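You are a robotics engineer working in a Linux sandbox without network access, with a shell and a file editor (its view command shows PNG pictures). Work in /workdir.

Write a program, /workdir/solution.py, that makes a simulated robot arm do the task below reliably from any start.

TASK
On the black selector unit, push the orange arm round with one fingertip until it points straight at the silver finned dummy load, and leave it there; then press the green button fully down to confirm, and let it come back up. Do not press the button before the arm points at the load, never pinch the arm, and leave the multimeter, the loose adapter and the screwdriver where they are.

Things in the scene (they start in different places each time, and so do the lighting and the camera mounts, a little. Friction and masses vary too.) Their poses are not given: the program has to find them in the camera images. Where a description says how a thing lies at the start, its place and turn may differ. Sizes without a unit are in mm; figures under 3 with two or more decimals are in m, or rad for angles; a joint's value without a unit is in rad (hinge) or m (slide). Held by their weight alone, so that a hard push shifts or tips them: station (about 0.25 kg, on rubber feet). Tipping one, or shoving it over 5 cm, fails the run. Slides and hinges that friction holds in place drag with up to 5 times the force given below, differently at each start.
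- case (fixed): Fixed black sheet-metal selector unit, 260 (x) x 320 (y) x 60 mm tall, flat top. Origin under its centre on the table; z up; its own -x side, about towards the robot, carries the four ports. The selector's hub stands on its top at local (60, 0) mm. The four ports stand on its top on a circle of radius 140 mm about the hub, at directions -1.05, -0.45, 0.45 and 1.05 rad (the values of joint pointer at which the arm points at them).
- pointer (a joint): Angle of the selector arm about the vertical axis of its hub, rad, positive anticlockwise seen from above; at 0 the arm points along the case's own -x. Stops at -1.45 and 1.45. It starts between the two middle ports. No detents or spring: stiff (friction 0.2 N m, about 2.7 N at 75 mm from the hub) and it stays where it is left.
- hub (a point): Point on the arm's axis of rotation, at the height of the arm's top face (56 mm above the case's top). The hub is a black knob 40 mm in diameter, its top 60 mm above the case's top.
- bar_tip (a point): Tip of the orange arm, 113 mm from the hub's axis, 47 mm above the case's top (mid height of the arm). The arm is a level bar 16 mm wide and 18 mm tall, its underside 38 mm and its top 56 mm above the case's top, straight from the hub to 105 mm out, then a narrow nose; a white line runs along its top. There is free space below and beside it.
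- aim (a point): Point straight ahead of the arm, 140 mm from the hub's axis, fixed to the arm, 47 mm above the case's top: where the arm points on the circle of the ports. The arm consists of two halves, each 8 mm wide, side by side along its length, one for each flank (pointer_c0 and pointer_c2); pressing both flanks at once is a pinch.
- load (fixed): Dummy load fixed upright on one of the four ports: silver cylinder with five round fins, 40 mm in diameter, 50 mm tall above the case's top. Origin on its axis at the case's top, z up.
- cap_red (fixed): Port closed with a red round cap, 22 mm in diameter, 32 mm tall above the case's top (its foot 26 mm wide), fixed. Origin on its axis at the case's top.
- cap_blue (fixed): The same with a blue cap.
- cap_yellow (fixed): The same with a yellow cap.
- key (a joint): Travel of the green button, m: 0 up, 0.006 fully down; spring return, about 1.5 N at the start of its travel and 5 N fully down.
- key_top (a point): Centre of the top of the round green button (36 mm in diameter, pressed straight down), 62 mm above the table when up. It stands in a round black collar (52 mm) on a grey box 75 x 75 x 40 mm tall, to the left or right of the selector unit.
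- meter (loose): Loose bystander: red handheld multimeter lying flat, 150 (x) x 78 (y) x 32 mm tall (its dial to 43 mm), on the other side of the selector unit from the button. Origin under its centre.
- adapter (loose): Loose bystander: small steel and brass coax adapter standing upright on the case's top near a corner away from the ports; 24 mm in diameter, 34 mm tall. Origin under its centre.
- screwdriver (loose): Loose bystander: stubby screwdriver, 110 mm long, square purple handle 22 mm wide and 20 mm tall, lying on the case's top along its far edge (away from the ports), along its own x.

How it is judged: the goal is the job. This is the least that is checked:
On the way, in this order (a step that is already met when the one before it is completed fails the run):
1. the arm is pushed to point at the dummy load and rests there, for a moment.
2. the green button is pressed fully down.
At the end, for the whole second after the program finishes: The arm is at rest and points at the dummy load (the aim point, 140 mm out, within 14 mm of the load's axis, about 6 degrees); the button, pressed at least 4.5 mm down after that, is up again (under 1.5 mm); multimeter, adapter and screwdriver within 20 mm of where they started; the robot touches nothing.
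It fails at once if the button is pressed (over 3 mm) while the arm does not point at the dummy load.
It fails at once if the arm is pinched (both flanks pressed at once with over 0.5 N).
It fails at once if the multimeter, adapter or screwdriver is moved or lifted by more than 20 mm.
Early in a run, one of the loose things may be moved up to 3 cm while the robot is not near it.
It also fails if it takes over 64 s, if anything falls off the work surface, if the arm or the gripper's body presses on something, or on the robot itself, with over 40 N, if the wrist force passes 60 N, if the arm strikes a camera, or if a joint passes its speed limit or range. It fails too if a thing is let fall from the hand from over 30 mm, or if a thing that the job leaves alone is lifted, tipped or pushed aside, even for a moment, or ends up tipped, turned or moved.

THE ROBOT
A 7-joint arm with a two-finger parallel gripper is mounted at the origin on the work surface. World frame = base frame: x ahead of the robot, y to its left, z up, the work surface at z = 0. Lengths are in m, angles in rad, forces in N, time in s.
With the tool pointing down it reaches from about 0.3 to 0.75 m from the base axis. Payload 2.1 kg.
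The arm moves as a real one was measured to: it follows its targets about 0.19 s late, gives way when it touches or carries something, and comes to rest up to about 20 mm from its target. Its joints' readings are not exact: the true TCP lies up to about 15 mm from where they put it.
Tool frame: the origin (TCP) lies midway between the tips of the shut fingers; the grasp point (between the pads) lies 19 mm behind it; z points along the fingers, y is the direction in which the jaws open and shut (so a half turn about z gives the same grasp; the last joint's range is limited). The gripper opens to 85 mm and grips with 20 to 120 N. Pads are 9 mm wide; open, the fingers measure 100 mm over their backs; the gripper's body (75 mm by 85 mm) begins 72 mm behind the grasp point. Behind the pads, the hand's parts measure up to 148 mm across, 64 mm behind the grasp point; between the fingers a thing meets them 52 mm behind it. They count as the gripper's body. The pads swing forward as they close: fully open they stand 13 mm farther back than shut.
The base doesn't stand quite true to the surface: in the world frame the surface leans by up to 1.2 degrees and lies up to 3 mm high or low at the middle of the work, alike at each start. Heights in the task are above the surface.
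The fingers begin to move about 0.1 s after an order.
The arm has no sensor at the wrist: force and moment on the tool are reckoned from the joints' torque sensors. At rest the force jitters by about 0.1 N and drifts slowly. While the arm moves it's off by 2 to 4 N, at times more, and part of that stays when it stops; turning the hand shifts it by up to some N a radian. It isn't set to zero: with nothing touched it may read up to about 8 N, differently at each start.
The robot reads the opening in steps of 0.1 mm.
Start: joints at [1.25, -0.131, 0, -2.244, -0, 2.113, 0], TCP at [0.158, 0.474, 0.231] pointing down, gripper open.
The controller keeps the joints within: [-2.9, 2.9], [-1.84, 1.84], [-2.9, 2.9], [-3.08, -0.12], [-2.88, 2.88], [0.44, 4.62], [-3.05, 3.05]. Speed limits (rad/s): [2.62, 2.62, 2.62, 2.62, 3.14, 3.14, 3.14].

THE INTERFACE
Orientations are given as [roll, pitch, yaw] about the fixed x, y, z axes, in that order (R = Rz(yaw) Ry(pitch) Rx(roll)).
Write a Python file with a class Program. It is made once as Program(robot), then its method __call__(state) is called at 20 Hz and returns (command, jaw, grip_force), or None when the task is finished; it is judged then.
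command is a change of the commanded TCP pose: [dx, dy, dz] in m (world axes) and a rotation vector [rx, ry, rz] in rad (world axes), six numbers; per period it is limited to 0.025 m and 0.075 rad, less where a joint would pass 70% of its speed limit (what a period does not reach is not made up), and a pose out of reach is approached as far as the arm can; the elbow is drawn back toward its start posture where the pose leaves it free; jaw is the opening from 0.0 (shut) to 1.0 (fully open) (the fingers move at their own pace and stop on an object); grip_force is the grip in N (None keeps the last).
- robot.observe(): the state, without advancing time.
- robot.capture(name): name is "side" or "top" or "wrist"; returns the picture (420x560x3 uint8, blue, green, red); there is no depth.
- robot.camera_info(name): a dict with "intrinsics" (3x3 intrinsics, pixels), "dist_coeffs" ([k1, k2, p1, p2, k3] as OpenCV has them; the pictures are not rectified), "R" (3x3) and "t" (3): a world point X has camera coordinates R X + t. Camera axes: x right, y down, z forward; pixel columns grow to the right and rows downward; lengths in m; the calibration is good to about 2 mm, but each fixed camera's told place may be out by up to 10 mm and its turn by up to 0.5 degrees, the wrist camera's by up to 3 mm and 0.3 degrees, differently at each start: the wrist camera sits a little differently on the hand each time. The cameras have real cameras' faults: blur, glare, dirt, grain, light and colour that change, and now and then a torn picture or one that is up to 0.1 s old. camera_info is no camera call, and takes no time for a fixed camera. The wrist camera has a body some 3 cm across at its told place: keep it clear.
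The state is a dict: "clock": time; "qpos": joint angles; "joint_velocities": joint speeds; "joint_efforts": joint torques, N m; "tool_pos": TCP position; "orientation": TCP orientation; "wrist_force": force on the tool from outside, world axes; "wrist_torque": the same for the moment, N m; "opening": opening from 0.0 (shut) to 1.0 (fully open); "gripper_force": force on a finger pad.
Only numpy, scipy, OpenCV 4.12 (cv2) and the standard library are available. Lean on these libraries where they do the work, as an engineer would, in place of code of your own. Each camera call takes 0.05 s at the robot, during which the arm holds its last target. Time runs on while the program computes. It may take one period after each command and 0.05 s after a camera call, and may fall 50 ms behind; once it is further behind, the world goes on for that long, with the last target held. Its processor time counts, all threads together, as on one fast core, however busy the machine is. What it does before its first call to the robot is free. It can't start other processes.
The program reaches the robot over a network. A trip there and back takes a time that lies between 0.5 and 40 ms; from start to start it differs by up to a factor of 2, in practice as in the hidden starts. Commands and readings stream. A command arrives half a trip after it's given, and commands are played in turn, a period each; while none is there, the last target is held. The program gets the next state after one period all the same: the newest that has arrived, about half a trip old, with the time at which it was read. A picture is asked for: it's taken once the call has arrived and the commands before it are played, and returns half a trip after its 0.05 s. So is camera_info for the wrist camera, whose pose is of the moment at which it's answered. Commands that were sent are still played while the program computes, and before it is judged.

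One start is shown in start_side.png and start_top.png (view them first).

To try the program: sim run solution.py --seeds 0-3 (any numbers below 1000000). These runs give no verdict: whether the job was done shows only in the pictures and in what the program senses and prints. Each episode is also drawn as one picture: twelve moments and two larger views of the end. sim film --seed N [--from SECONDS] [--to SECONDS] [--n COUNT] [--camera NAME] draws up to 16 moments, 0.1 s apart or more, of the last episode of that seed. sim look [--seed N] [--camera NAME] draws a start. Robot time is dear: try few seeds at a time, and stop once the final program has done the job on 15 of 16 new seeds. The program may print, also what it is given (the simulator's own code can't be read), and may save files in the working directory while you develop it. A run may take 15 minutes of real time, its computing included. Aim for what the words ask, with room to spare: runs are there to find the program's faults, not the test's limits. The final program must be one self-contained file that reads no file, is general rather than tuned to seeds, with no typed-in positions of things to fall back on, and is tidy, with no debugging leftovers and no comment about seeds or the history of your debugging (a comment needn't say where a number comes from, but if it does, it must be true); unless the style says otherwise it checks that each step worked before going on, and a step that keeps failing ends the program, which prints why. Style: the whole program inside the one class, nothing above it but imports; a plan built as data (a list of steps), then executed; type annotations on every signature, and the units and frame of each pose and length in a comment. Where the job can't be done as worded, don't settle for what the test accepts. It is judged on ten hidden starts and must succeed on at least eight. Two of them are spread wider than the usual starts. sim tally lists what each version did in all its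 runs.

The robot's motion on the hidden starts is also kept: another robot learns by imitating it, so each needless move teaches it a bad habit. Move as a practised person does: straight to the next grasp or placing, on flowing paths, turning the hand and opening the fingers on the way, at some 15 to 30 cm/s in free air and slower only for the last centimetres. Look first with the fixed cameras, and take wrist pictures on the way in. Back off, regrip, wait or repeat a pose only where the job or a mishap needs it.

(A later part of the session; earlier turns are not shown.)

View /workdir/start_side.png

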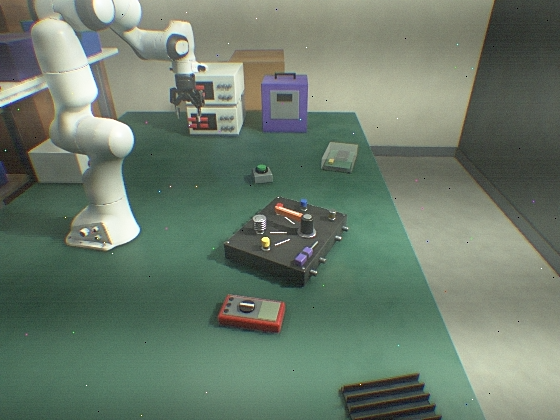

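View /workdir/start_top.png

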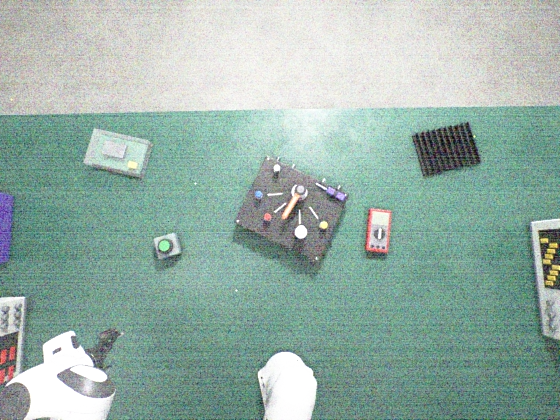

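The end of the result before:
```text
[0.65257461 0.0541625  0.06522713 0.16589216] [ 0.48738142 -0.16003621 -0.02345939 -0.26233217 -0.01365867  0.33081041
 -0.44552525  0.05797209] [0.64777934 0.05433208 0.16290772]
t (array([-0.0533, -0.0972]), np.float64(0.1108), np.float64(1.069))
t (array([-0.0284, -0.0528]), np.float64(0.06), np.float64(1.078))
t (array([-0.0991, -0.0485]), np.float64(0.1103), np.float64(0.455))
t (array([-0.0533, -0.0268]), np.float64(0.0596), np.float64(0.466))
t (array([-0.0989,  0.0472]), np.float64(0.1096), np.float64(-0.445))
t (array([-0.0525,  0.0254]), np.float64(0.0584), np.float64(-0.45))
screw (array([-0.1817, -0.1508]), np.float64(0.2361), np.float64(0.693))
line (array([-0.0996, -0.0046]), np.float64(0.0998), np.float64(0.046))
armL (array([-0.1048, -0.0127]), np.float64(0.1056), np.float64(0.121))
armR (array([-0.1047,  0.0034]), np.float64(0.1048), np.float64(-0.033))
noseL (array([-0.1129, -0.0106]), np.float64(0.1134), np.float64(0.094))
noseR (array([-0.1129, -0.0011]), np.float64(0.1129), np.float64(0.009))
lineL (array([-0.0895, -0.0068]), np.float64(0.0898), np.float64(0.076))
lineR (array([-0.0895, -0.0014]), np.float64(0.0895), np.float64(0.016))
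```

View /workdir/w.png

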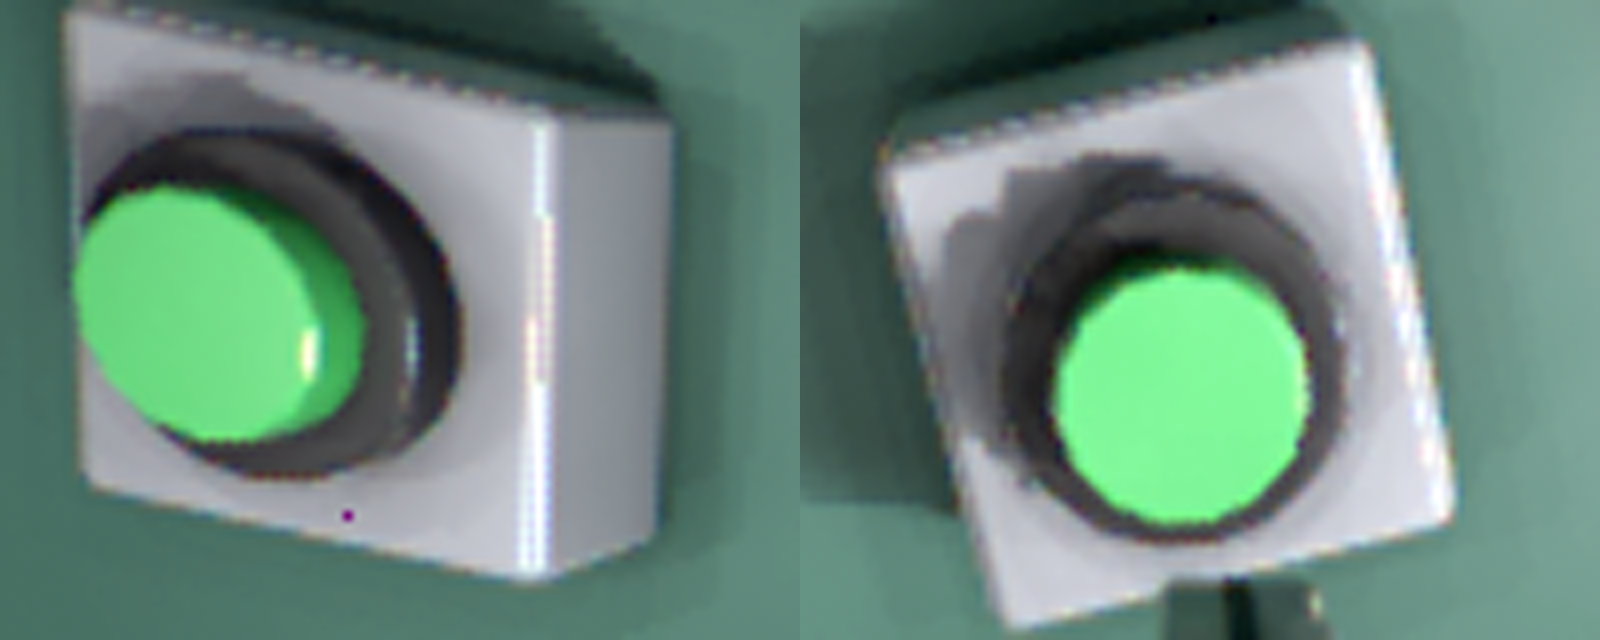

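```bash
cd /workdir; cat > solution.py <<'E'
import itertools
from typing import Any, Callable, Generator, NamedTuple, Optional

import cv2
import numpy as np
from scipy import interpolate, ndimage, optimize
from scipy.spatial.transform import Rotation


class Program:
    """Push the selector arm round to the dummy load, then press the green button.

    Units are m, rad, N and s. "World" is the base frame as the joint readings give it.
    Hand pose:   [x, y, z, yaw] of the TCP, world, tool pointing down.
    Object pose: [x, y, z, roll, pitch, yaw], world, of the unit frame or the button frame.
    Unit frame:  the case's own axes, origin on the hub's axis at the case's top.
    Button frame: origin at the centre of the released button's top, z up.
    Camera:      3x4 matrix from world points (m) to undistorted pixels.
    Edge model:  one row per outline point, in the object's frame: x, y, z of the foot of its
                 side wall (NaN: the foot shows no edge), z of its top, outward normal x, y,
                 and weights for blue, green, red under which the inside is the brighter.
    """

    Command = tuple[np.ndarray, float, float]
    Motion = Generator[Command, None, None]

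    class Mishap(Exception):
        """A step did not work; the message says why."""

    class Step(NamedTuple):
        name: str
        action: Callable[[], Any]
        resume_at: str  # the step to go on from after a mishap

    # The things: lengths in m, unit frame, unless noted.
    PORTS = np.array([-1.05, -0.45, 0.45, 1.05])  # pointer angles, rad
    PORT_RADIUS = 0.140
    CAP_TOP, LOAD_TOP, ARM_FOOT, ARM_TOP = 0.032, 0.050, 0.038, 0.056
    CASE_TOP, KEY_TOP = 0.060, 0.062  # m above the table

    # The push: lengths in m, unit frame.
    PUSH_RADIUS = 0.082  # hub's axis to the fingertip, along the arm
    PUSH_HEIGHT = 0.040  # of the TCP
    FLANK_OFFSET = 0.0155  # arm's centre line to the TCP when one finger's back touches
    ENTRY_GAP = 0.014  # finger to flank while going down
    CLEAR_HEIGHT = 0.085  # of the TCP, safely above everything on the unit
    AIM_GOAL, AIM_LIMIT = 0.025, 0.06  # rad off the load: push no more; accept

    # The press.
    PRESS_START = 0.012  # m above the button's top
    PRESS_SPEED = 0.025  # m/s
    PRESS_FORCE = 11.0  # N, well over the spring's 5 N at full travel

    # Motion.
    PERIOD, LAG = 0.05, 0.21  # s; the lag is from a reference to its reading
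    CRUISE, PUSH_SPEED = 0.28, 0.09  # m/s
    ACCELERATION = 0.7  # m/s^2
    TRIM_GAIN = 2.0  # 1/s, integral gain on the tracking error
    GRIP = 40.0  # N, keeps the shut fingers stiff
    BUMP_FORCE, JAM_FORCE = 12.0, 30.0  # N: in free air; while pushing
    MAX_TRIES, DEADLINE = 3, 58.0  # per step; s

    # Plan view of the fixed cameras: first cell's world x, y (m), cell size (m), rows, columns.
    MAP_ORIGIN, MAP_CELL, MAP_SHAPE = np.array([0.25, -0.63]), 0.003, (220, 420)

    def __init__(self, robot: Any) -> None:
        cv2.setNumThreads(1)
        self.robot = robot
        self.arm_edges = self._arm_model()
        self.button_edges = self._button_model()

        self.state = robot.observe()
        self.tick = self.PERIOD  # s since the previous command
        self.reference = self._hand()  # hand pose that the TCP should follow
        self.sent = self._hand()  # hand pose: sum of the commands so far
        self.trim = np.zeros(4)  # hand pose offset that cancels the arm's sag and give
        self.trail = [(self.state["clock"], *self.reference)]
        self.tare = np.array(self.state["wrist_force"])  # N, world, reading when touching nothing
        self.last_look = -np.inf  # s

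        # Camera matrix of the wrist camera for points in the tool frame.
        info = robot.camera_info("wrist")
        self.mount = self._camera(info) @ self._tool_frame(self.state)

        self.poses: dict[str, np.ndarray] = {}  # best object poses, "unit" and "button"
        self.spreads: dict[str, np.ndarray] = {}  # their covariances
        self.eased: dict[str, np.ndarray] = {}  # the same poses, low-passed to steer by
        self.fixes = {"unit": 0, "button": 0}  # good wrist pictures so far
        self.unit_edges = np.empty((0, 9))
        self.load_angle = 0.0  # rad, pointer angle of the load's port
        self.pointer = 0.0  # rad, as last seen
        self.side = 1.0  # +1 to push anticlockwise, -1 clockwise
        self.leads: list[float] = []  # rad, arm seen ahead of where the finger should hold it
        self.aim_seen = False  # the arm was seen at the load since it was last pushed

        self.plan = [
            self.Step("survey", self._survey, "survey"),
            self.Step("reach beside the arm", self._reach_arm, "reach beside the arm"),
            self.Step("push the arm", self._push_arm, "reach beside the arm"),
            self.Step("lift off and check the aim", self._reach_button, "reach beside the arm"),
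            self.Step("press the button", self._press_button, "press the button"),
            self.Step("release the button", self._release_button, "release the button"),
        ]
        self.runner = self._execute()

    def __call__(self, state: dict) -> Optional[Command]:
        self.state = state
        return next(self.runner, None)

    def _execute(self) -> Motion:
        """Run the plan, going back after a mishap and stopping if one keeps recurring."""
        names = [step.name for step in self.plan]
        failures = dict.fromkeys(names, 0)
        index = 0
        while index < len(self.plan):
            step = self.plan[index]
            try:
                yield from step.action()
                index += 1
            except self.Mishap as mishap:
                failures[step.name] += 1
                print(f"'{step.name}' failed: {mishap}")
                yield from self._get_clear()
                if failures[step.name] >= self.MAX_TRIES or self.state["clock"] > self.DEADLINE:
                    print(f"Giving up at '{step.name}': {mishap}")
                    return
                index = names.index(step.resume_at)
        print(f"Done: arm {np.degrees(self.pointer - self.load_angle):+.1f} deg from the load.")
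E
cat > part_vision.py <<'E'

    # ------------------------------------------------------------------ geometry

    def _hand(self) -> np.ndarray:
        """Hand pose as read."""
        return np.append(self.state["tool_pos"], self.state["orientation"][2])

    @staticmethod
    def _frame(pose: np.ndarray) -> np.ndarray:
        """4x4 transform from a frame at [x, y, z, roll, pitch, yaw] (m, rad) to its parent."""
        frame = np.eye(4)
        frame[:3, :3] = Rotation.from_euler("xyz", pose[3:]).as_matrix()
        frame[:3, 3] = pose[:3]
        return frame

    def _tool_frame(self, state: dict) -> np.ndarray:
        """4x4 transform from the tool frame to the world (m)."""
        return self._frame(np.append(state["tool_pos"], state["orientation"]))

    @staticmethod
    def _camera(info: dict) -> np.ndarray:
        return info["intrinsics"] @ np.column_stack([info["R"], info["t"]])

    @staticmethod
    def _project(camera: np.ndarray, points: np.ndarray) -> np.ndarray:
        """Pixels of points (m) given in the camera matrix's frame."""
        rays = points @ camera[:, :3].T + camera[:, 3]
        return rays[..., :2] / rays[..., 2:]

    @staticmethod
    def _ray(angle: Any) -> np.ndarray:
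        """Unit x, y direction of the arm at a pointer angle (rad); add the case's yaw for world."""
        return -np.stack([np.cos(angle), np.sin(angle)], axis=-1)

    # ------------------------------------------------------------------ edge models

    @staticmethod
    def _ring(centre: Any, radius: float, walls: tuple, colour: tuple, count: int) -> np.ndarray:
        """Edge model of an upright cylinder; centre, radius and walls (foot z, top z) in m."""
        angles = np.linspace(0, 2 * np.pi, count, endpoint=False)
        normals = np.column_stack([np.cos(angles), np.sin(angles)])
        return np.array([[*(centre + radius * n), *walls, *n, *colour] for n in normals])

    @staticmethod
    def _bar(axis: np.ndarray, span: tuple, half_width: float, walls: tuple, colour: tuple,
             count: int) -> np.ndarray:
        """Edge model of the two long sides of a bar along an axis through the origin (m)."""
        across = np.array([-axis[1], axis[0]])
        return np.array([[*(along * axis + half_width * n), *walls, *n, *colour]
                         for along in np.linspace(*span, count) for n in (across, -across)])

    def _unit_model(self, ports: np.ndarray) -> np.ndarray:
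        """Edge model of the unit, given the port index of the red, blue, yellow cap and the load."""
        white, not_green, flat = (0.33, 0.34, 0.33), (0, -1, 1), (0, 0)
        centres = self.PORT_RADIUS * self._ray(self.PORTS[ports])
        parts = [self._ring(centre, 0.011, (np.nan, self.CAP_TOP), colour, 20)
                 for centre, colour in zip(centres, [(0, 0, 1), (1, 0, 0), (0, 0.5, 0.5)])]
        parts.append(self._ring(centres[3], 0.020, (np.nan, self.LOAD_TOP), white, 28))
        for axis in self._ray(self.PORTS):  # the white tick marks
            parts.append(self._bar(axis, (0.064, 0.106), 0.002, flat, white, 8))
        for y in (-0.151, 0.151):  # the screws in the near corners
            parts.append(self._ring(np.array([-0.181, y]), 0.0045, flat, white, 8))
        parts.append(self._bar(np.array([1, 0]), (-0.18, 0.0), 0.160, flat, not_green, 12))
        parts.append([[-0.190, y, *flat, -1, 0, *not_green] for y in np.linspace(-0.15, 0.15, 20)])
        return np.vstack(parts)

    def _arm_model(self) -> np.ndarray:
        """Edge model of the orange arm and its white line at pointer angle 0, unit frame."""
        axis, orange, not_orange = self._ray(0.0), (-1, 0, 1), (0.5, 0, -0.5)
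        return np.vstack([
            self._bar(axis, (0.035, 0.103), 0.008, (self.ARM_FOOT, self.ARM_TOP), orange, 24),
            self._bar(axis, (0.035, 0.098), 0.0025, (self.ARM_TOP, self.ARM_TOP), not_orange, 22)])

    def _button_model(self) -> np.ndarray:
        """Edge model of the green button and its black collar, button frame."""
        return np.vstack([self._ring(np.zeros(2), 0.018, (-0.012, 0), (-0.25, 1, -0.5), 32),
                          self._ring(np.zeros(2), 0.026, (-0.022, -0.012), (-0.5, 0, -0.5), 32)])

    # ------------------------------------------------------------------ fixed cameras

    def _plan_view(self, picture: np.ndarray, camera: np.ndarray, height: float) -> list:
        """Blue, green and red maps of the level plane at a world height (m); rows run along x."""
        x, y = self.MAP_ORIGIN
        cell_to_world = np.array([[0, self.MAP_CELL, x], [self.MAP_CELL, 0, y],
                                  [0, 0, height], [0, 0, 1]])
        return cv2.split(cv2.warpPerspective(
            picture, camera @ cell_to_world, self.MAP_SHAPE[::-1],
            flags=cv2.INTER_LINEAR | cv2.WARP_INVERSE_MAP, borderMode=cv2.BORDER_REPLICATE))

    def _blobs(self, channel: np.ndarray, radius: float) -> np.ndarray:
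        """Response of a map to bright discs of a radius (m); about 1 on the clearest ones."""
        sigma = 0.55 * radius / self.MAP_CELL
        response = (cv2.GaussianBlur(channel, (0, 0), sigma)
                    - cv2.GaussianBlur(channel, (0, 0), 2 * sigma))
        return response / max(np.percentile(response, 99.9), 1e-3)

    def _peaks(self, response: np.ndarray, count: int) -> np.ndarray:
        """World x, y (m) of a map's strongest local maxima, best first."""
        cells = np.argwhere(response == cv2.dilate(response, np.ones((9, 9), np.uint8)))
        best = np.argsort(-response[cells[:, 0], cells[:, 1]])[:count]
        return self.MAP_ORIGIN + self.MAP_CELL * cells[best]

    def _read_map(self, response: np.ndarray, places: np.ndarray) -> np.ndarray:
        """Values of a map at world x, y (m)."""
        cells = np.moveaxis((places - self.MAP_ORIGIN) / self.MAP_CELL, -1, 0)
        return ndimage.map_coordinates(response, cells, order=1)

    def _find_unit(self, picture: np.ndarray, camera: np.ndarray) -> Optional[tuple]:
        """The unit's object pose and the port index of each cap and the load, if unambiguous."""
        blue, green, red = self._plan_view(picture, camera, self.CASE_TOP + self.CAP_TOP)
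        maps = [self._blobs(red - green, 0.011), self._blobs(blue - red, 0.011),
                self._blobs((red + green) / 2 - blue, 0.011),
                self._blobs(np.minimum(np.minimum(blue, green), red), 0.020)]
        peaks = [self._peaks(response, 10) for response in maps]

        # Any two blobs as far apart as two ports propose a hub x, y (m, world) and a yaw.
        proposals = []
        for first, second in itertools.combinations(peaks, 2):
            chords = (second[None] - first[:, None]).reshape(-1, 2) @ [1, 1j]
            middles = (second[None] + first[:, None]).reshape(-1, 2) @ [0.5, 0.5j]
            for a, b in itertools.permutations(-self.PORT_RADIUS * np.exp(1j * self.PORTS), 2):
                yaws = np.angle(chords / (b - a))
                hubs = middles - np.exp(1j * yaws) * (a + b) / 2
                fits = (abs(abs(chords) - abs(b - a)) < 0.008) & (abs(yaws) < 1.3)
                proposals.append(np.column_stack([hubs.real, hubs.imag, yaws])[fits])
        proposals = np.vstack(proposals)
        if not len(proposals):
            return None

        ports = proposals[:, None, :2] + self.PORT_RADIUS * self._ray(proposals[:, 2:] + self.PORTS)
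        evidence = np.stack([self._read_map(response, ports) for response in maps], axis=1)
        evidence = np.tanh(1.5 * evidence)
        orders = np.array(list(itertools.permutations(range(4))))
        scores = evidence[:, np.arange(4), orders].sum(axis=-1)
        best, order = np.unravel_index(scores.argmax(), scores.shape)
        elsewhere = np.linalg.norm(ports - ports[best], axis=-1).max(axis=1) > 0.03
        rivals = elsewhere[:, None] | (orders[:, 3] != orders[order, 3])
        self.dbg = (scores.max(), scores[rivals].max())
        if scores.max() < max(2.8, scores[rivals].max() + 0.3):
            return None
        x, y, yaw = proposals[best]
        return np.array([x, y, self.CASE_TOP, 0, 0, yaw]), orders[order]

    def _find_button(self, picture: np.ndarray, camera: np.ndarray,
                     unit: np.ndarray) -> Optional[np.ndarray]:
        """The button's object pose: a green disc in a dark ring beside the unit, if unambiguous."""
        blue, green, red = self._plan_view(picture, camera, self.KEY_TOP)
        radii = self.MAP_CELL * np.hypot(*np.mgrid[-12:13, -12:13])  # m
        box, disc, collar = radii < 0.036, radii < 0.018, (radii >= 0.018) & (radii < 0.026)
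        response = np.ones_like(green)
        for channel, bright in ((green - (red + blue) / 2, disc), (green, box & ~collar)):
            dark = box & ~bright
            contrast = cv2.filter2D(channel, -1, bright / bright.sum() - dark / dark.sum())
            response *= np.sqrt(np.maximum(contrast, 0))
        places = self._peaks(response, 30)
        offsets = places - unit[:2]
        along, across = offsets @ self._ray(unit[5]), offsets @ self._ray(unit[5] + np.pi / 2)
        places = places[(abs(across) > 0.18) | (abs(along - 0.06) > 0.15)]  # not on the case
        strengths = self._read_map(response, places)
        self.dbg = strengths[:2]
        if len(places) < 2 or strengths[0] < 1.4 * strengths[1]:
            return None
        return np.array([*places[0], self.KEY_TOP, 0, 0, 0])

    # ------------------------------------------------------------------ edge fitting

    def _outline(self, edges: np.ndarray, pose: np.ndarray, camera: np.ndarray) -> tuple:
        """A model's silhouette: points (m, object frame), pixels, pixel normals, colour weights."""
        local = camera @ self._frame(pose)
        eye = -np.linalg.solve(local[:, :3], local[:, 3])  # m, object frame
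        wall_shows = ((eye[:2] - edges[:, :2]) * edges[:, 4:6]).sum(axis=1) > 0
        points = np.column_stack([edges[:, :2], np.where(wall_shows, edges[:, 2], edges[:, 3])])
        shown = np.isfinite(points[:, 2])
        points, edges = points[shown], edges[shown]
        pixels = self._project(local, points)
        nudge = 0.001 * np.column_stack([-edges[:, 5], edges[:, 4], np.zeros(len(edges))])
        normals = (self._project(local, points + nudge) - pixels)[:, ::-1] * [-1, 1]
        normals /= np.linalg.norm(normals, axis=1, keepdims=True)
        return points, pixels, normals, edges[:, 6:]

    def _in_view(self, picture: np.ndarray, pixels: np.ndarray) -> np.ndarray:
        """Which pixels of a wrist picture lie inside it and clear of the shut gripper."""
        column, row = np.moveaxis(pixels - self._project(self.mount, np.zeros(3)), -1, 0)
        gripper_top = np.interp(abs(column), [24, 26, 65, 185, 190], [-8, 24, 30, 90, 1000])  # px
        inside = (pixels > 4) & (pixels < np.array(picture.shape[1::-1]) - 5)
        return inside.all(axis=-1) & (row < gripper_top)

    @staticmethod
    def _contrast(picture: np.ndarray, pixels: np.ndarray, normals: np.ndarray,
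                  colours: np.ndarray, reach: float) -> np.ndarray:
        """Inside less outside, `reach` px to each side of pixels shaped (trials, points, 2)."""
        inside, outside = (
            cv2.remap(picture, (pixels + sign * reach * normals).astype(np.float32), None,
                      cv2.INTER_LINEAR, borderMode=cv2.BORDER_REPLICATE) for sign in (-1, 1))
        return np.einsum("tpc,pc->tp", inside - outside, colours.astype(np.float32))

    def _search(self, picture: np.ndarray, camera: np.ndarray, edges: np.ndarray,
                pose: np.ndarray, reach: float, heights: tuple) -> np.ndarray:
        """The object pose that fits best within `reach` (m, world x, y), at height offsets (m)."""
        soft = cv2.GaussianBlur(picture, (0, 0), 1.5)
        steps = np.arange(-reach, reach + 0.001, 0.003)
        shifts = np.array(list(itertools.product(steps, steps, heights)))  # m, world
        points, pixels, normals, colours = self._outline(edges, pose, camera)
        used = np.flatnonzero(self._in_view(picture, pixels))[::1 + len(points) // 120]
        if len(used) < 10:
            return pose
        frame = self._frame(pose)
        world = points[used] @ frame[:3, :3].T + frame[:3, 3]
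        trials = self._project(camera, world + shifts[:, None])
        contrast = self._contrast(soft, trials, normals[used], colours[used], 2.0)
        return pose + np.append(shifts[np.tanh(contrast / 25).sum(axis=1).argmax()], np.zeros(3))

    def _fit(self, picture: np.ndarray, camera: np.ndarray, edges: np.ndarray, pose: np.ndarray,
             leeway: np.ndarray) -> Optional[tuple]:
        """Refine an object pose within its leeway (m, rad); the pose and covariance, if it fits."""
        start = pose

        def residuals(change: np.ndarray) -> np.ndarray:
            moved = self._project(camera @ self._frame(start + change * leeway), points)
            return np.append(weights * ((moved - found) * normals).sum(axis=1), change)

        change = np.zeros(6)
        for reach in (5.0, 2.5):  # px
            points, pixels, normals, colours = self._outline(edges, pose, camera)
            seen = self._in_view(picture, pixels)
            if seen.sum() < 0.35 * len(seen):
                return None
            points, pixels, normals, colours = (a[seen] for a in (points, pixels, normals, colours))
            offsets = np.arange(-reach, reach + 0.1, 0.25)
            contrast = self._contrast(picture, pixels + offsets[:, None, None] * normals,
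                                      normals, colours, 1.0)
            found = pixels + offsets[contrast.argmax(axis=0), None] * normals
            weights = np.clip(contrast.max(axis=0) / 12, 0, 1)
            result = optimize.least_squares(residuals, change, loss="cauchy", max_nfev=8, ftol=1e-3)
            change = result.x
            pose = start + change * leeway
        agreement = np.mean((abs(result.fun[:-6]) < weights) & (weights > 0.5))
        self.dbg = (agreement, len(weights))
        if agreement < 0.5:
            return None
        covariance = np.linalg.inv(result.jac.T @ result.jac + np.eye(6))
        return pose, 9 * covariance * np.outer(leeway, leeway)  # neighbouring edges err together

    def _find_pointer(self, picture: np.ndarray, camera: np.ndarray, unit: np.ndarray,
                      angles: np.ndarray, masked: bool) -> Optional[float]:
        """The pointer angle (rad) among those given at which the arm shows, if it does."""
        middle = np.array([0, 0, 0, 0, 0, angles.mean()])
        turned = camera @ self._frame(unit)
        points, _, normals, colours = self._outline(self.arm_edges, middle, turned)
        turns = Rotation.from_euler("z", angles).as_matrix()
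        pixels = self._project(turned, np.einsum("tij,pj->tpi", turns, points))
        contrast = self._contrast(picture, pixels, normals, colours, 1.0)
        seen = self._in_view(picture, pixels) if masked else np.ones(contrast.shape, bool)
        scores = (np.tanh(contrast / 60) * seen).sum(axis=1) / np.maximum(seen.sum(axis=1), 24)
        best = scores.argmax()
        rival = scores[abs(angles - angles[best]) > 0.06].max()
        self.dbg2 = (scores[best], rival, seen[best].sum())
        if scores[best] < max(0.1, 1.3 * rival):
            return None
        return float(angles[best])
E
cat > off.py <<'E'
import pickle,glob,cv2,numpy as np,time
src=open('solution.py').read()+open('part_vision.py').read()
ns={}; exec(src,ns); P=ns['Program']; cv2.setNumThreads(1)
np.set_printoptions(precision=3,suppress=True,linewidth=170)
p=P.__new__(P); p.arm_edges=p._arm_model(); p.button_edges=p._button_model()
D=[pickle.load(open(f,'rb')) for f in sorted(glob.glob('d/g*.pkl'))]
for d in D:
  for n in ['top','side']:
    i=d[n+'_info']; t=time.process_time(); im=cv2.undistort(d[n][1],i['intrinsics'],i['dist_coeffs']).astype('f4'); cam=p._camera(i)
    u=p._find_unit(im,cam); a=p.dbg
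    if u is None: print(n,'none',np.array(a)); continue
    b=p._find_button(im,cam,u[0]); c=p.dbg
    q=p._find_pointer(im,cam,u[0],np.arange(-.45,.45,.01),False)
    print(n,u[0][[0,1,5]],u[1],np.array(a),None if b is None else b[:2],c,q and round(q,2),np.array(p.dbg2),round(time.process_time()-t,3))
rows=[]
for f in sorted(glob.glob('d/e*.pkl')):
    log,pics,info,u,bt=pickle.load(open(f,'rb'))
    p.mount=p._camera(info[1])@p._tool_frame(info[0]); E=p._unit_model(u[1]); print(f,u[0],bt[0]); row=[]
    for k,(s0,s1,im) in enumerate(pics):
        if k<2: continue
        t=time.process_time()
        cam=p.mount@np.linalg.inv(p._tool_frame(s0)); I=cv2.GaussianBlur(im.astype('f4'),(0,0),.7)
        p.dbg=p.dbg2=None;q=None
        if k<9:
            e=E; x=np.array([*u[0][:2],.06,0,0,u[0][2]]); x=p._search(I,cam,e,x,.036,(-.012,0,.012)); lee=np.array([.01,.01,.01,.015,.015,.04])
        else:
            e=p.button_edges; x=np.array([*bt[0],.062,0,0,0]); x=p._search(I,cam,e,x,.045,(0,)); lee=np.array([.01,.01,.01,1e-3,1e-3,1e-3])
        t1=time.process_time()-t
        r=p._fit(I,cam,e,x,lee)
        if r and k<9: q=p._find_pointer(I,cam,r[0],np.arange(-.45,.45,.004),True)
        print(k,((s1['tool_pos']-s0['tool_pos'])*1e3).round(1),r and (r[0]*1e3).round(1),r and (np.sqrt(np.diag(r[1]))*1e3).round(1)[:3],np.array(p.dbg),q and round(q,3),np.array(p.dbg2),round(t1,3),round(time.process_time()-t,3))
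        if k in(7,8,12):
            v=cv2.resize(im,None,fx=2,fy=2)
            for e,x in [(e,r[0] if r else x)]+([(p.arm_edges,r[0]+[0,0,0,0,0,q])] if q is not None else []):
                px=p._outline(e,x,cam)[1]
                for a in px[p._in_view(im,px)]: cv2.circle(v,tuple((2*a+1).astype(int)),1,(255,0,255),-1)
            row.append(v[160:660,260:900])
    rows.append(np.hstack(row))
cv2.imwrite('w.png',np.vstack(rows))
E
OMP_NUM_THREADS=1 python3 off.py
```

View /workdir/w.png

```text
top [ 0.663 -0.089 -0.485] [0 3 2 1] [3.962 2.791] [ 0.496 -0.303] [57.994 12.546] 0.01 [ 0.36   0.051 92.   ] 0.302
side none [2.682 2.656]
top [ 0.558  0.005 -0.222] [2 3 1 0] [3.945 3.068] [0.487 0.315] [52.614 12.399] 0.14 [ 0.23   0.058 92.   ] 0.052
side [ 0.566 -0.019 -0.221] [2 3 1 0] [3.186 2.615] [0.502 0.276] [22.017 12.862] 0.1 [ 0.295  0.226 92.   ] 0.07
top [0.651 0.053 0.13 ] [2 3 0 1] [3.978 2.83 ] [ 0.559 -0.252] [64.468 12.801] 0.05 [ 0.355  0.057 92.   ] 0.052
side none [2.946 2.899]
top [ 0.714 -0.031  0.01 ] [2 3 0 1] [3.979 2.663] [0.544 0.417] [46.355 10.311] 0.08 [ 0.437  0.085 92.   ] 0.046
side none [2.862 2.706]
top [ 0.565  0.073 -0.097] [1 0 2 3] [3.964 3.245] [ 0.607 -0.342] [61.183 13.494] -0.13 [ 0.302  0.069 92.   ] 0.062
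side none [2.922 2.912]
top [ 0.643 -0.08  -0.266] [2 3 1 0] [3.964 2.594] [0.571 0.273] [47.083 14.578] -0.08 [ 0.341  0.059 92.   ] 0.158
side [ 0.645 -0.086 -0.254] [2 3 1 0] [3.478 2.995] [0.571 0.27 ] [22.044 13.609] -0.15 [ 0.427  0.309 92.   ] 0.061
top [0.639 0.124 0.062] [1 0 3 2] [3.964 2.842] [ 0.52  -0.261] [63.954 13.718] 0.06 [ 0.4    0.043 92.   ] 0.06
side [0.634 0.116 0.073] [1 0 3 2] [3.314 2.71 ] [ 0.517 -0.255] [50.284 14.526] None [ 0.229  0.224 92.   ] 0.062
top [ 0.567  0.046 -0.012] [1 3 0 2] [3.971 2.797] [0.568 0.306] [58.036 14.473] -0.04 [ 0.437  0.115 92.   ] 0.061
side [0.574 0.059 0.002] [1 3 0 2] [3.439 2.836] [0.58  0.315] [22.751 15.286] None [ 0.288  0.279 92.   ] 0.06
top [ 0.599 -0.038  0.197] [1 3 2 0] [3.797 3.163] [0.604 0.231] [36.37  12.772] -0.03 [ 0.107  0.059 92.   ] 0.061
side none [2.725 2.723]
top [0.623 0.113 0.158] [1 3 0 2] [3.965 2.712] [ 0.487 -0.396] [57.61  13.397] -0.16 [ 0.446  0.091 92.   ] 0.059
side [0.62  0.076 0.124] [1 3 0 2] [3.735 3.37 ] [ 0.487 -0.402] [46.027 30.478] None [ 0.282  0.275 92.   ] 0.073
top [0.694 0.058 0.1  ] [2 0 3 1] [3.955 2.896] [0.478 0.351] [54.779 13.438] -0.1 [ 0.276  0.049 92.   ] 0.06
side none [2.562 2.537]
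top [ 0.697  0.028 -0.363] [0 1 3 2] [3.78  2.802] None [8.384 6.907] None [ 0.071  0.07  92.   ] 0.06
side none [2.829 2.687]
d/e1799216160.314.pkl [ 0.712 -0.033  0.01 ] [0.545 0.418]
2 [ 14.6 -16.5  -0.4] [714.5 -29.6  67.4  -4.7 -12.8  42.2] [2.7 2.5 3.9] [  0.727 121.   ] 0.058 [ 0.731  0.082 90.   ] 0.448 0.467
3 [ 13.1 -12.5  -1.2] [711.3 -34.9  65.1 -12.3 -16.9  40.4] [1.1 1.2 2.6] [  0.969 127.   ] 0.058 [ 0.713  0.231 41.   ] 0.029 0.043
4 [ 7.9 -8.3 -0.9] [709.5 -38.2  64.4 -18.9  -6.9  33.8] [0.7 0.9 1.9] [  0.909 165.   ] 0.066 [ 0.771  0.181 27.   ] 0.133 0.149
5 [ 2.3 -1.4 -0.3] [708.9 -40.4  64.7 -22.6 -10.6  32. ] [0.6 0.8 1.8] [  0.912 171.   ] 0.066 [ 0.749  0.256 50.   ] 0.145 0.165
6 [ 0.2  0.3 -0.2] [709.4 -41.3  64.8 -22.5 -10.   31.3] [0.5 0.8 1.8] [  0.901 172.   ] 0.062 [ 0.748  0.203 62.   ] 0.025 0.041
7 [ 0.  -0.  -0.2] [709.6 -40.5  64.7 -21.1 -11.5  32.9] [0.5 0.8 1.6] [  0.843 172.   ] 0.058 [ 0.678  0.229 35.   ] 0.026 0.043
8 [ 0. -0. -0.] [712.2 -41.8  65.2 -20.7  -9.3  34.4] [0.5 0.8 1.9] [  0.879 140.   ] 0.066 [ 0.782  0.142 46.   ] 0.019 0.036
9 [-8.1 22.1  0.4] None None [ 0.312 64.   ] None None 0.011 0.02
10 [-4.4 18.1 -0.4] [547.6 409.2  62.3  -0.   -0.   -0. ] [3.2 2.1 9. ] [ 0.594 64.   ] None None 0.012 0.02
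11 [-0.2  3.5 -0.1] [545.8 410.5  78.4  -0.    0.   -0. ] [ 3.3  1.5 11.6] [ 0.737 38.   ] None None 0.008 0.02
12 [ 0.1 -0.  -0. ] [552.1 410.5  61.4  -0.    0.   -0. ] [ 4.3  1.6 11. ] [ 0.595 42.   ] None None 0.009 0.017
13 [ 0.1 -0.1 -0. ] [549.9 411.6  63.7  -0.    0.    0. ] [ 3.7  2.9 13.2] [ 0.645 31.   ] None None 0.008 0.019
d/e1799216161.057.pkl [0.648 0.054 0.163] [ 0.557 -0.254]
2 [ 13.2 -15.4  -0.5] [657.8  61.9  69.6  -1.2 -14.9 169.6] [1.7 1.6 3.2] [  0.789 133.   ] 0.046 [ 0.624  0.065 91.   ] 0.021 0.037
3 [ 10.7 -10.4  -0.9] [655.5  57.1  66.7 -15.1 -18.9 164.9] [0.9 1.1 2.7] [  0.939 115.   ] 0.05 [ 0.632  0.21  48.   ] 0.019 0.036
4 [ 7.7 -7.  -1.1] [653.6  54.6  65.8 -22.  -12.5 161.8] [0.7 0.9 2.1] [  0.86 171.  ] 0.054 [ 0.695  0.278 29.   ] 0.143 0.163
5 [ 1.9 -1.1 -0.3] [653.4  52.6  65.  -25.8  -8.9 157.1] [0.6 0.9 1.9] [  0.924 170.   ] 0.05 [ 0.632  0.215 71.   ] 0.021 0.041
6 [ 0.1  0.2 -0.1] [653.9  52.1  65.2 -24.3 -11.3 159.3] [0.5 0.8 1.7] [  0.959 172.   ] 0.046 [ 0.6    0.177 78.   ] 0.021 0.04
7 [ 0.   0.2 -0.1] [653.5  53.1  65.3 -24.3  -9.5 160.9] [0.5 0.7 1.8] [  0.872 172.   ] 0.05 [ 0.594  0.204 66.   ] 0.022 0.037
8 [-0.   0.1 -0. ] [656.3  53.1  66.6 -21.9 -12.  162.6] [0.5 0.7 1.7] [  0.896 163.   ] 0.058 [ 0.792  0.134 56.   ] 0.117 0.136
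9 [ -2.6 -18.6   0.2] [ 568.  -258.8   65.9   -0.     0.    -0. ] [2.  4.5 6.4] [ 0.859 64.   ] None None 0.012 0.021
10 [ -0.4 -12.9   0.2] [ 562.5 -255.9   65.8   -0.     0.    -0. ] [2.6 2.2 6.6] [ 0.812 64.   ] None None 0.011 0.02
11 [ 0.2 -3.3 -0.2] [ 561.9 -256.5   60.2   -0.     0.     0. ] [2.9 1.1 7.2] [ 0.783 60.   ] None None 0.011 0.02
12 [ 0.1  0.1 -0. ] [ 561.5 -257.    60.7   -0.     0.     0. ] [2.8 1.  7.1] [ 0.766 64.   ] None None 0.011 0.021
13 [ 0.1  0.1 -0. ] [ 561.7 -255.2   66.7   -0.     0.    -0. ] [2.8 1.3 9.7] [ 0.568 37.   ] None None 0.009 0.02
d/e1799216161.801.pkl [ 0.661 -0.089 -0.486] [ 0.494 -0.305]
2 [ 15.1 -21.8  -0.4] [ 668.8  -85.5   69.7   -1.5  -23.7 -444.2] [3.2 4.7 6.3] [ 0.593 86.   ] None [0.02  0.005 5.   ] 0.014 0.029
3 [ 10.5 -12.2  -0.8] [ 663.9  -90.2   69.6   -8.5  -32.2 -446.4] [1.1 1.6 4.3] [ 0.769 91.   ] None [0.012 0.005 1.   ] 0.014 0.029
4 [ 6.9 -7.6 -1.1] [ 661.   -94.3   65.6  -25.7   -6.3 -458.1] [0.9 1.3 2.6] [  0.636 154.   ] 0.018 [0.108 0.069 3.   ] 0.019 0.035
5 [ 2.1 -1.7 -0.3] [ 660.2  -96.5   65.9  -24.7  -12.2 -459.7] [0.6 0.9 2.3] [  0.819 171.   ] 0.006 [ 0.305  0.201 59.   ] 0.016 0.029
6 [ 0.1  0.2 -0.1] [ 660.6  -97.5   66.2  -28.   -16.7 -461.4] [0.6 0.8 2.1] [  0.855 172.   ] 0.014 [ 0.411  0.144 56.   ] 0.12 0.139
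7 [ 0.   0.2 -0.1] [ 660.8  -96.4   66.4  -23.7  -16.7 -459.1] [0.6 0.8 1.9] [  0.799 169.   ] 0.002 [ 0.332  0.177 47.   ] 0.02 0.038
8 [-0. -0. -0.] [ 662.6  -98.9   67.1  -19.5  -12.6 -460.2] [0.6 0.8 2.4] [  0.8 140. ] 0.01 [ 0.194  0.12  43.   ] 0.022 0.041
9 [ -8.2 -18.2   0.6] [ 498.9 -326.9   63.    -0.    -0.    -0. ] [ 1.6  8.9 11. ] [ 0.895 38.   ] None None 0.01 0.018
10 [ -5.3 -11.1   0.1] [ 495.9 -320.6   65.6   -0.    -0.     0. ] [1.5 4.  7.3] [ 0.885 61.   ] None None 0.011 0.019
11 [-1.3 -2.3  0. ] [ 493.  -319.6   64.    -0.    -0.    -0. ] [2.2 3.5 9.7] [ 0.682 44.   ] None None 0.009 0.017
12 [ 0.   0.  -0.1] [ 493.3 -319.9   63.6   -0.    -0.    -0. ] [2.  3.1 9.7] [ 0.86 43.  ] None None 0.009 0.017
13 [ 0.1  0.1 -0. ] [ 494.5 -319.1   64.1   -0.    -0.    -0. ] [1.7 3.2 9.3] [ 0.914 35.   ] None None 0.009 0.018
d/e1799216163.017.pkl [ 0.559  0.002 -0.254] [0.488 0.316]
2 [  8.5 -15.9  -1.3] [ 576.4   -7.1   70.2   -0.9  -26.4 -185.1] [1.6 1.8 3.1] [  0.891 119.   ] 0.134 [ 0.564  0.072 81.   ] 0.015 0.029
3 [  8.9 -13.9  -0.8] [ 572.6  -11.7   67.5   -6.7  -26.8 -189.7] [1.  1.4 2.7] [  0.907 108.   ] 0.13 [ 0.796  0.274 28.   ] 0.015 0.029
4 [ 5.  -6.6 -0.7] [ 569.9  -14.9   66.8  -11.9  -27.5 -194. ] [0.7 0.8 1.8] [  0.925 161.   ] 0.146 [ 0.357  0.094 12.   ] 0.105 0.117
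5 [ 1.4 -1.9 -0.3] [ 569.2  -16.8   65.9  -17.2  -24.7 -199.7] [0.6 0.7 1.7] [  0.929 170.   ] 0.134 [ 0.821  0.36  35.   ] 0.017 0.03
6 [-0. -0.  0.] [ 569.2  -17.4   66.1  -17.2  -26.9 -199.3] [0.6 0.7 1.7] [  0.935 170.   ] 0.134 [ 0.825  0.34  42.   ] 0.017 0.034
7 [0. 0. 0.] [ 569.3  -16.9   65.5  -19.5  -22.5 -201.9] [0.6 0.7 1.5] [  0.855 166.   ] 0.134 [ 0.801  0.324 25.   ] 0.025 0.048
8 [-0.   0.1 -0. ] [ 569.4  -17.9   66.5  -16.8  -15.4 -197.7] [0.7 0.8 3.3] [  0.902 112.   ] 0.138 [0.173 0.038 5.   ] 0.024 0.048
9 [-3.1 13.2  0.2] [497.5 293.3  61.3  -0.1  -0.1  -0. ] [0.9 1.3 6.6] [ 0.781 64.   ] None None 0.014 0.025
10 [-2.2  9.5  0. ] [501.2 293.2  61.9  -0.   -0.    0. ] [1.1 1.3 6. ] [ 0.938 64.   ] None None 0.014 0.025
11 [-0.2  2.  -0.1] [502.4 294.3  64.8   0.   -0.   -0. ] [ 1.7  2.8 10.1] [ 0.829 41.   ] None None 0.011 0.02
12 [ 0. -0. -0.] [502.3 295.   66.3   0.   -0.   -0. ] [ 2.1  3.6 13.2] [ 0.784 37.   ] None None 0.01 0.018
13 [ 0.  -0.1 -0. ] [501.3 295.9  65.8   0.   -0.   -0. ] [2.2 2.9 9.2] [ 0.771 35.   ] None None 0.009 0.016
```

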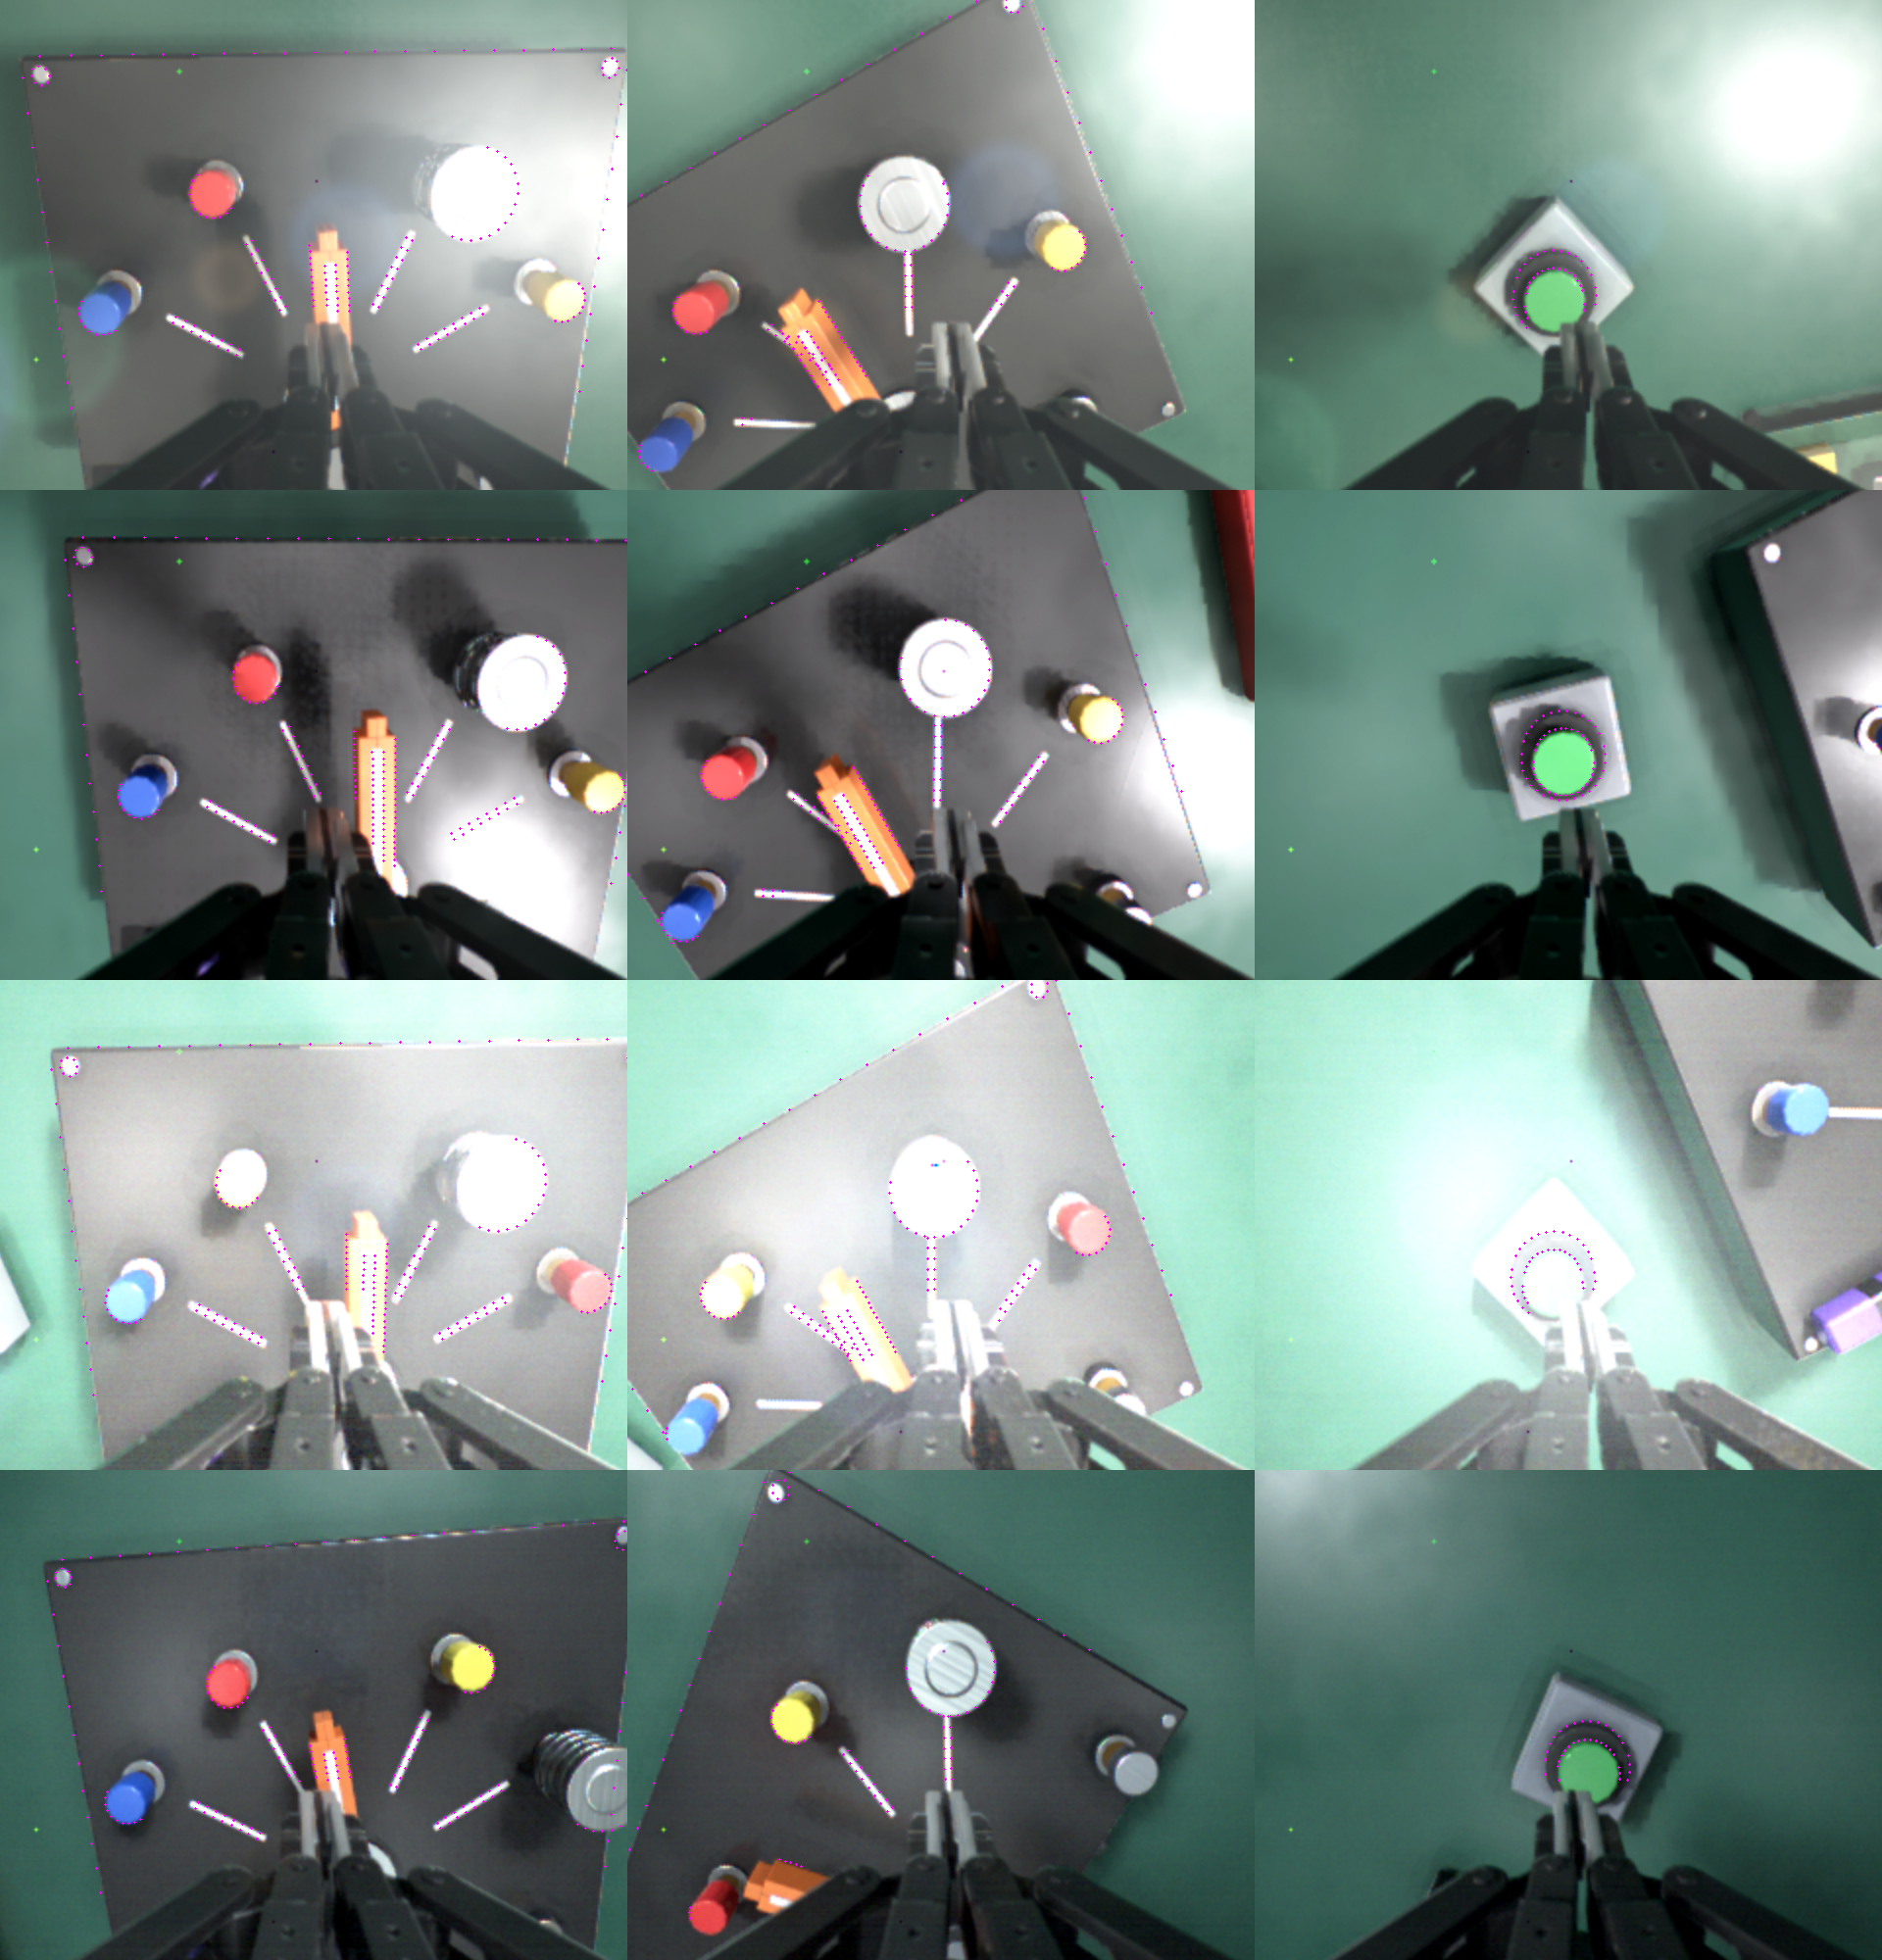

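```bash
cd /workdir; cp solution.py part_head.py; cat > part_steps.py <<'E'

    # ------------------------------------------------------------------ steps

    def _survey(self) -> Motion:
        """Find the unit, the load's port, the arm and the button with the fixed cameras."""
        unit = button = None
        for name in ("top", "top", "top", "side", "top", "side"):
            info = self.robot.camera_info(name)
            picture = cv2.undistort(self.robot.capture(name), info["intrinsics"],
                                    info["dist_coeffs"]).astype(np.float32)
            camera = self._camera(info)
            if unit is None and (found := self._find_unit(picture, camera)):
                unit, ports = found
                self.unit_edges = self._unit_model(ports)
                self.load_angle = self.PORTS[ports[3]]
                angles = np.arange(self.PORTS[1], self.PORTS[2], 0.01)
                self.pointer = self._find_pointer(picture, camera, unit, angles, False) or 0.0
            if unit is not None:
                button = self._find_button(picture, camera, unit)
            if button is not None:
                break
        else:
            raise self.Mishap(f"the {'selector unit' if unit is None else 'button'} is not to be seen")
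        self._believe("unit", unit, 0.013 if name == "top" else 0.02)
        self.button_offset = button[:3] - unit[:3]
        self.state = self.robot.observe()
        self.trail = [(self.state["clock"] - self.PERIOD, *self.reference)]
        yield from ()

    def _reach_arm(self) -> Motion:
        """Come down beside the arm, on the flank away from the load, shutting the fingers."""
        start = self.reference
        self.side = np.sign(self.load_angle - self.pointer)
        self.arm_seen = self.aim_seen = False
        self.leads = []

        def route() -> np.ndarray:
            entry = self._finger_pose(self.eased_pointer - self.side * self.ENTRY_GAP / self.PUSH_RADIUS)
            return self._way_down([start], entry, 0.10)

        def watch(left: float) -> bool:
            if left < 0.19 and self._look_due(0.2) and (left > 0.03 or not self.arm_seen):
                self._look_at_unit()
            return self.arm_seen and self._on_track(0.006)

        yield from self._travel(route, watch, self.CRUISE, 0.03, self.CLEAR_HEIGHT - self.PUSH_HEIGHT - 0.01)

    def _push_arm(self) -> Motion:
        """Sweep the finger round the hub, turning the hand with the arm, until it is at the load."""
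        start, first_pointer, free_trim = self.reference, self.pointer, self.trim.copy()
        first_angle = self._finger_angle(self.eased["unit"], start)
        self.touching = True

        def last_angle() -> float:
            return self.load_angle - (np.median(self.leads[-3:]) if self.leads else 0.0)

        def route() -> np.ndarray:
            return np.array([self._finger_pose(a) for a in np.linspace(first_angle, last_angle(), 16)])

        def look() -> bool:
            lead = self._look_at_unit()
            if lead is not None and abs(lead) < 0.1 and abs(self.pointer - first_pointer) > 0.03:
                self.leads.append(lead)
            return lead is not None

        def watch(left: float) -> bool:
            if 0.003 < left < 0.03 and self._look_due(0.25):
                look()
            return True

        yield from self._travel(route, watch, self.PUSH_SPEED, 0.01)

        # The robot gives way under the load; hold on while the trim takes that up.
        deadline = self.state["clock"] + 4.0
        while True:
            short = self.side * (last_angle() - self._finger_angle(self.eased["unit"], self._hand()))
            if short < self.AIM_GOAL and self._look_due(0.2):
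                if not look() or self.side * (self.load_angle - self.pointer) < self.AIM_GOAL:
                    break
            if self.state["clock"] > deadline:
                raise self.Mishap("the arm does not follow the finger to the load")
            yield self._drive(self._finger_pose(last_angle()))
        self.push_trim = self.trim - free_trim

    def _reach_button(self) -> Motion:
        """Leave the arm, see on the way up that it points at the load, and go over to the button."""
        start = self.reference
        self._believe("button", np.append(self.poses["unit"][:3] + self.button_offset, [0, 0, 0]), 0.015)
        exit_way = self._way_up()

        def route() -> np.ndarray:
            above = np.append(self.eased["button"][:3] + [0, 0, self.PRESS_START], start[3])
            return self._way_down(exit_way, above, exit_way[-1][2] - above[2])

        def watch(left: float) -> bool:
            risen = self.state["tool_pos"][2] - self.poses["unit"][2]
            if not self.aim_checked:
                if risen > self.ARM_TOP and self._look_due(0.1):
                    self._check_aim()
            elif left < 0.17 and self._look_due(0.2) and (left > 0.02 or not self.fixes["button"]):
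                self._look_at("button", self.button_edges)
            return self.fixes["button"] > 0 and self._on_track(0.006)

        yield from self._travel(route, watch, self.CRUISE, self.PRESS_SPEED, 0.008)
E
echo
```

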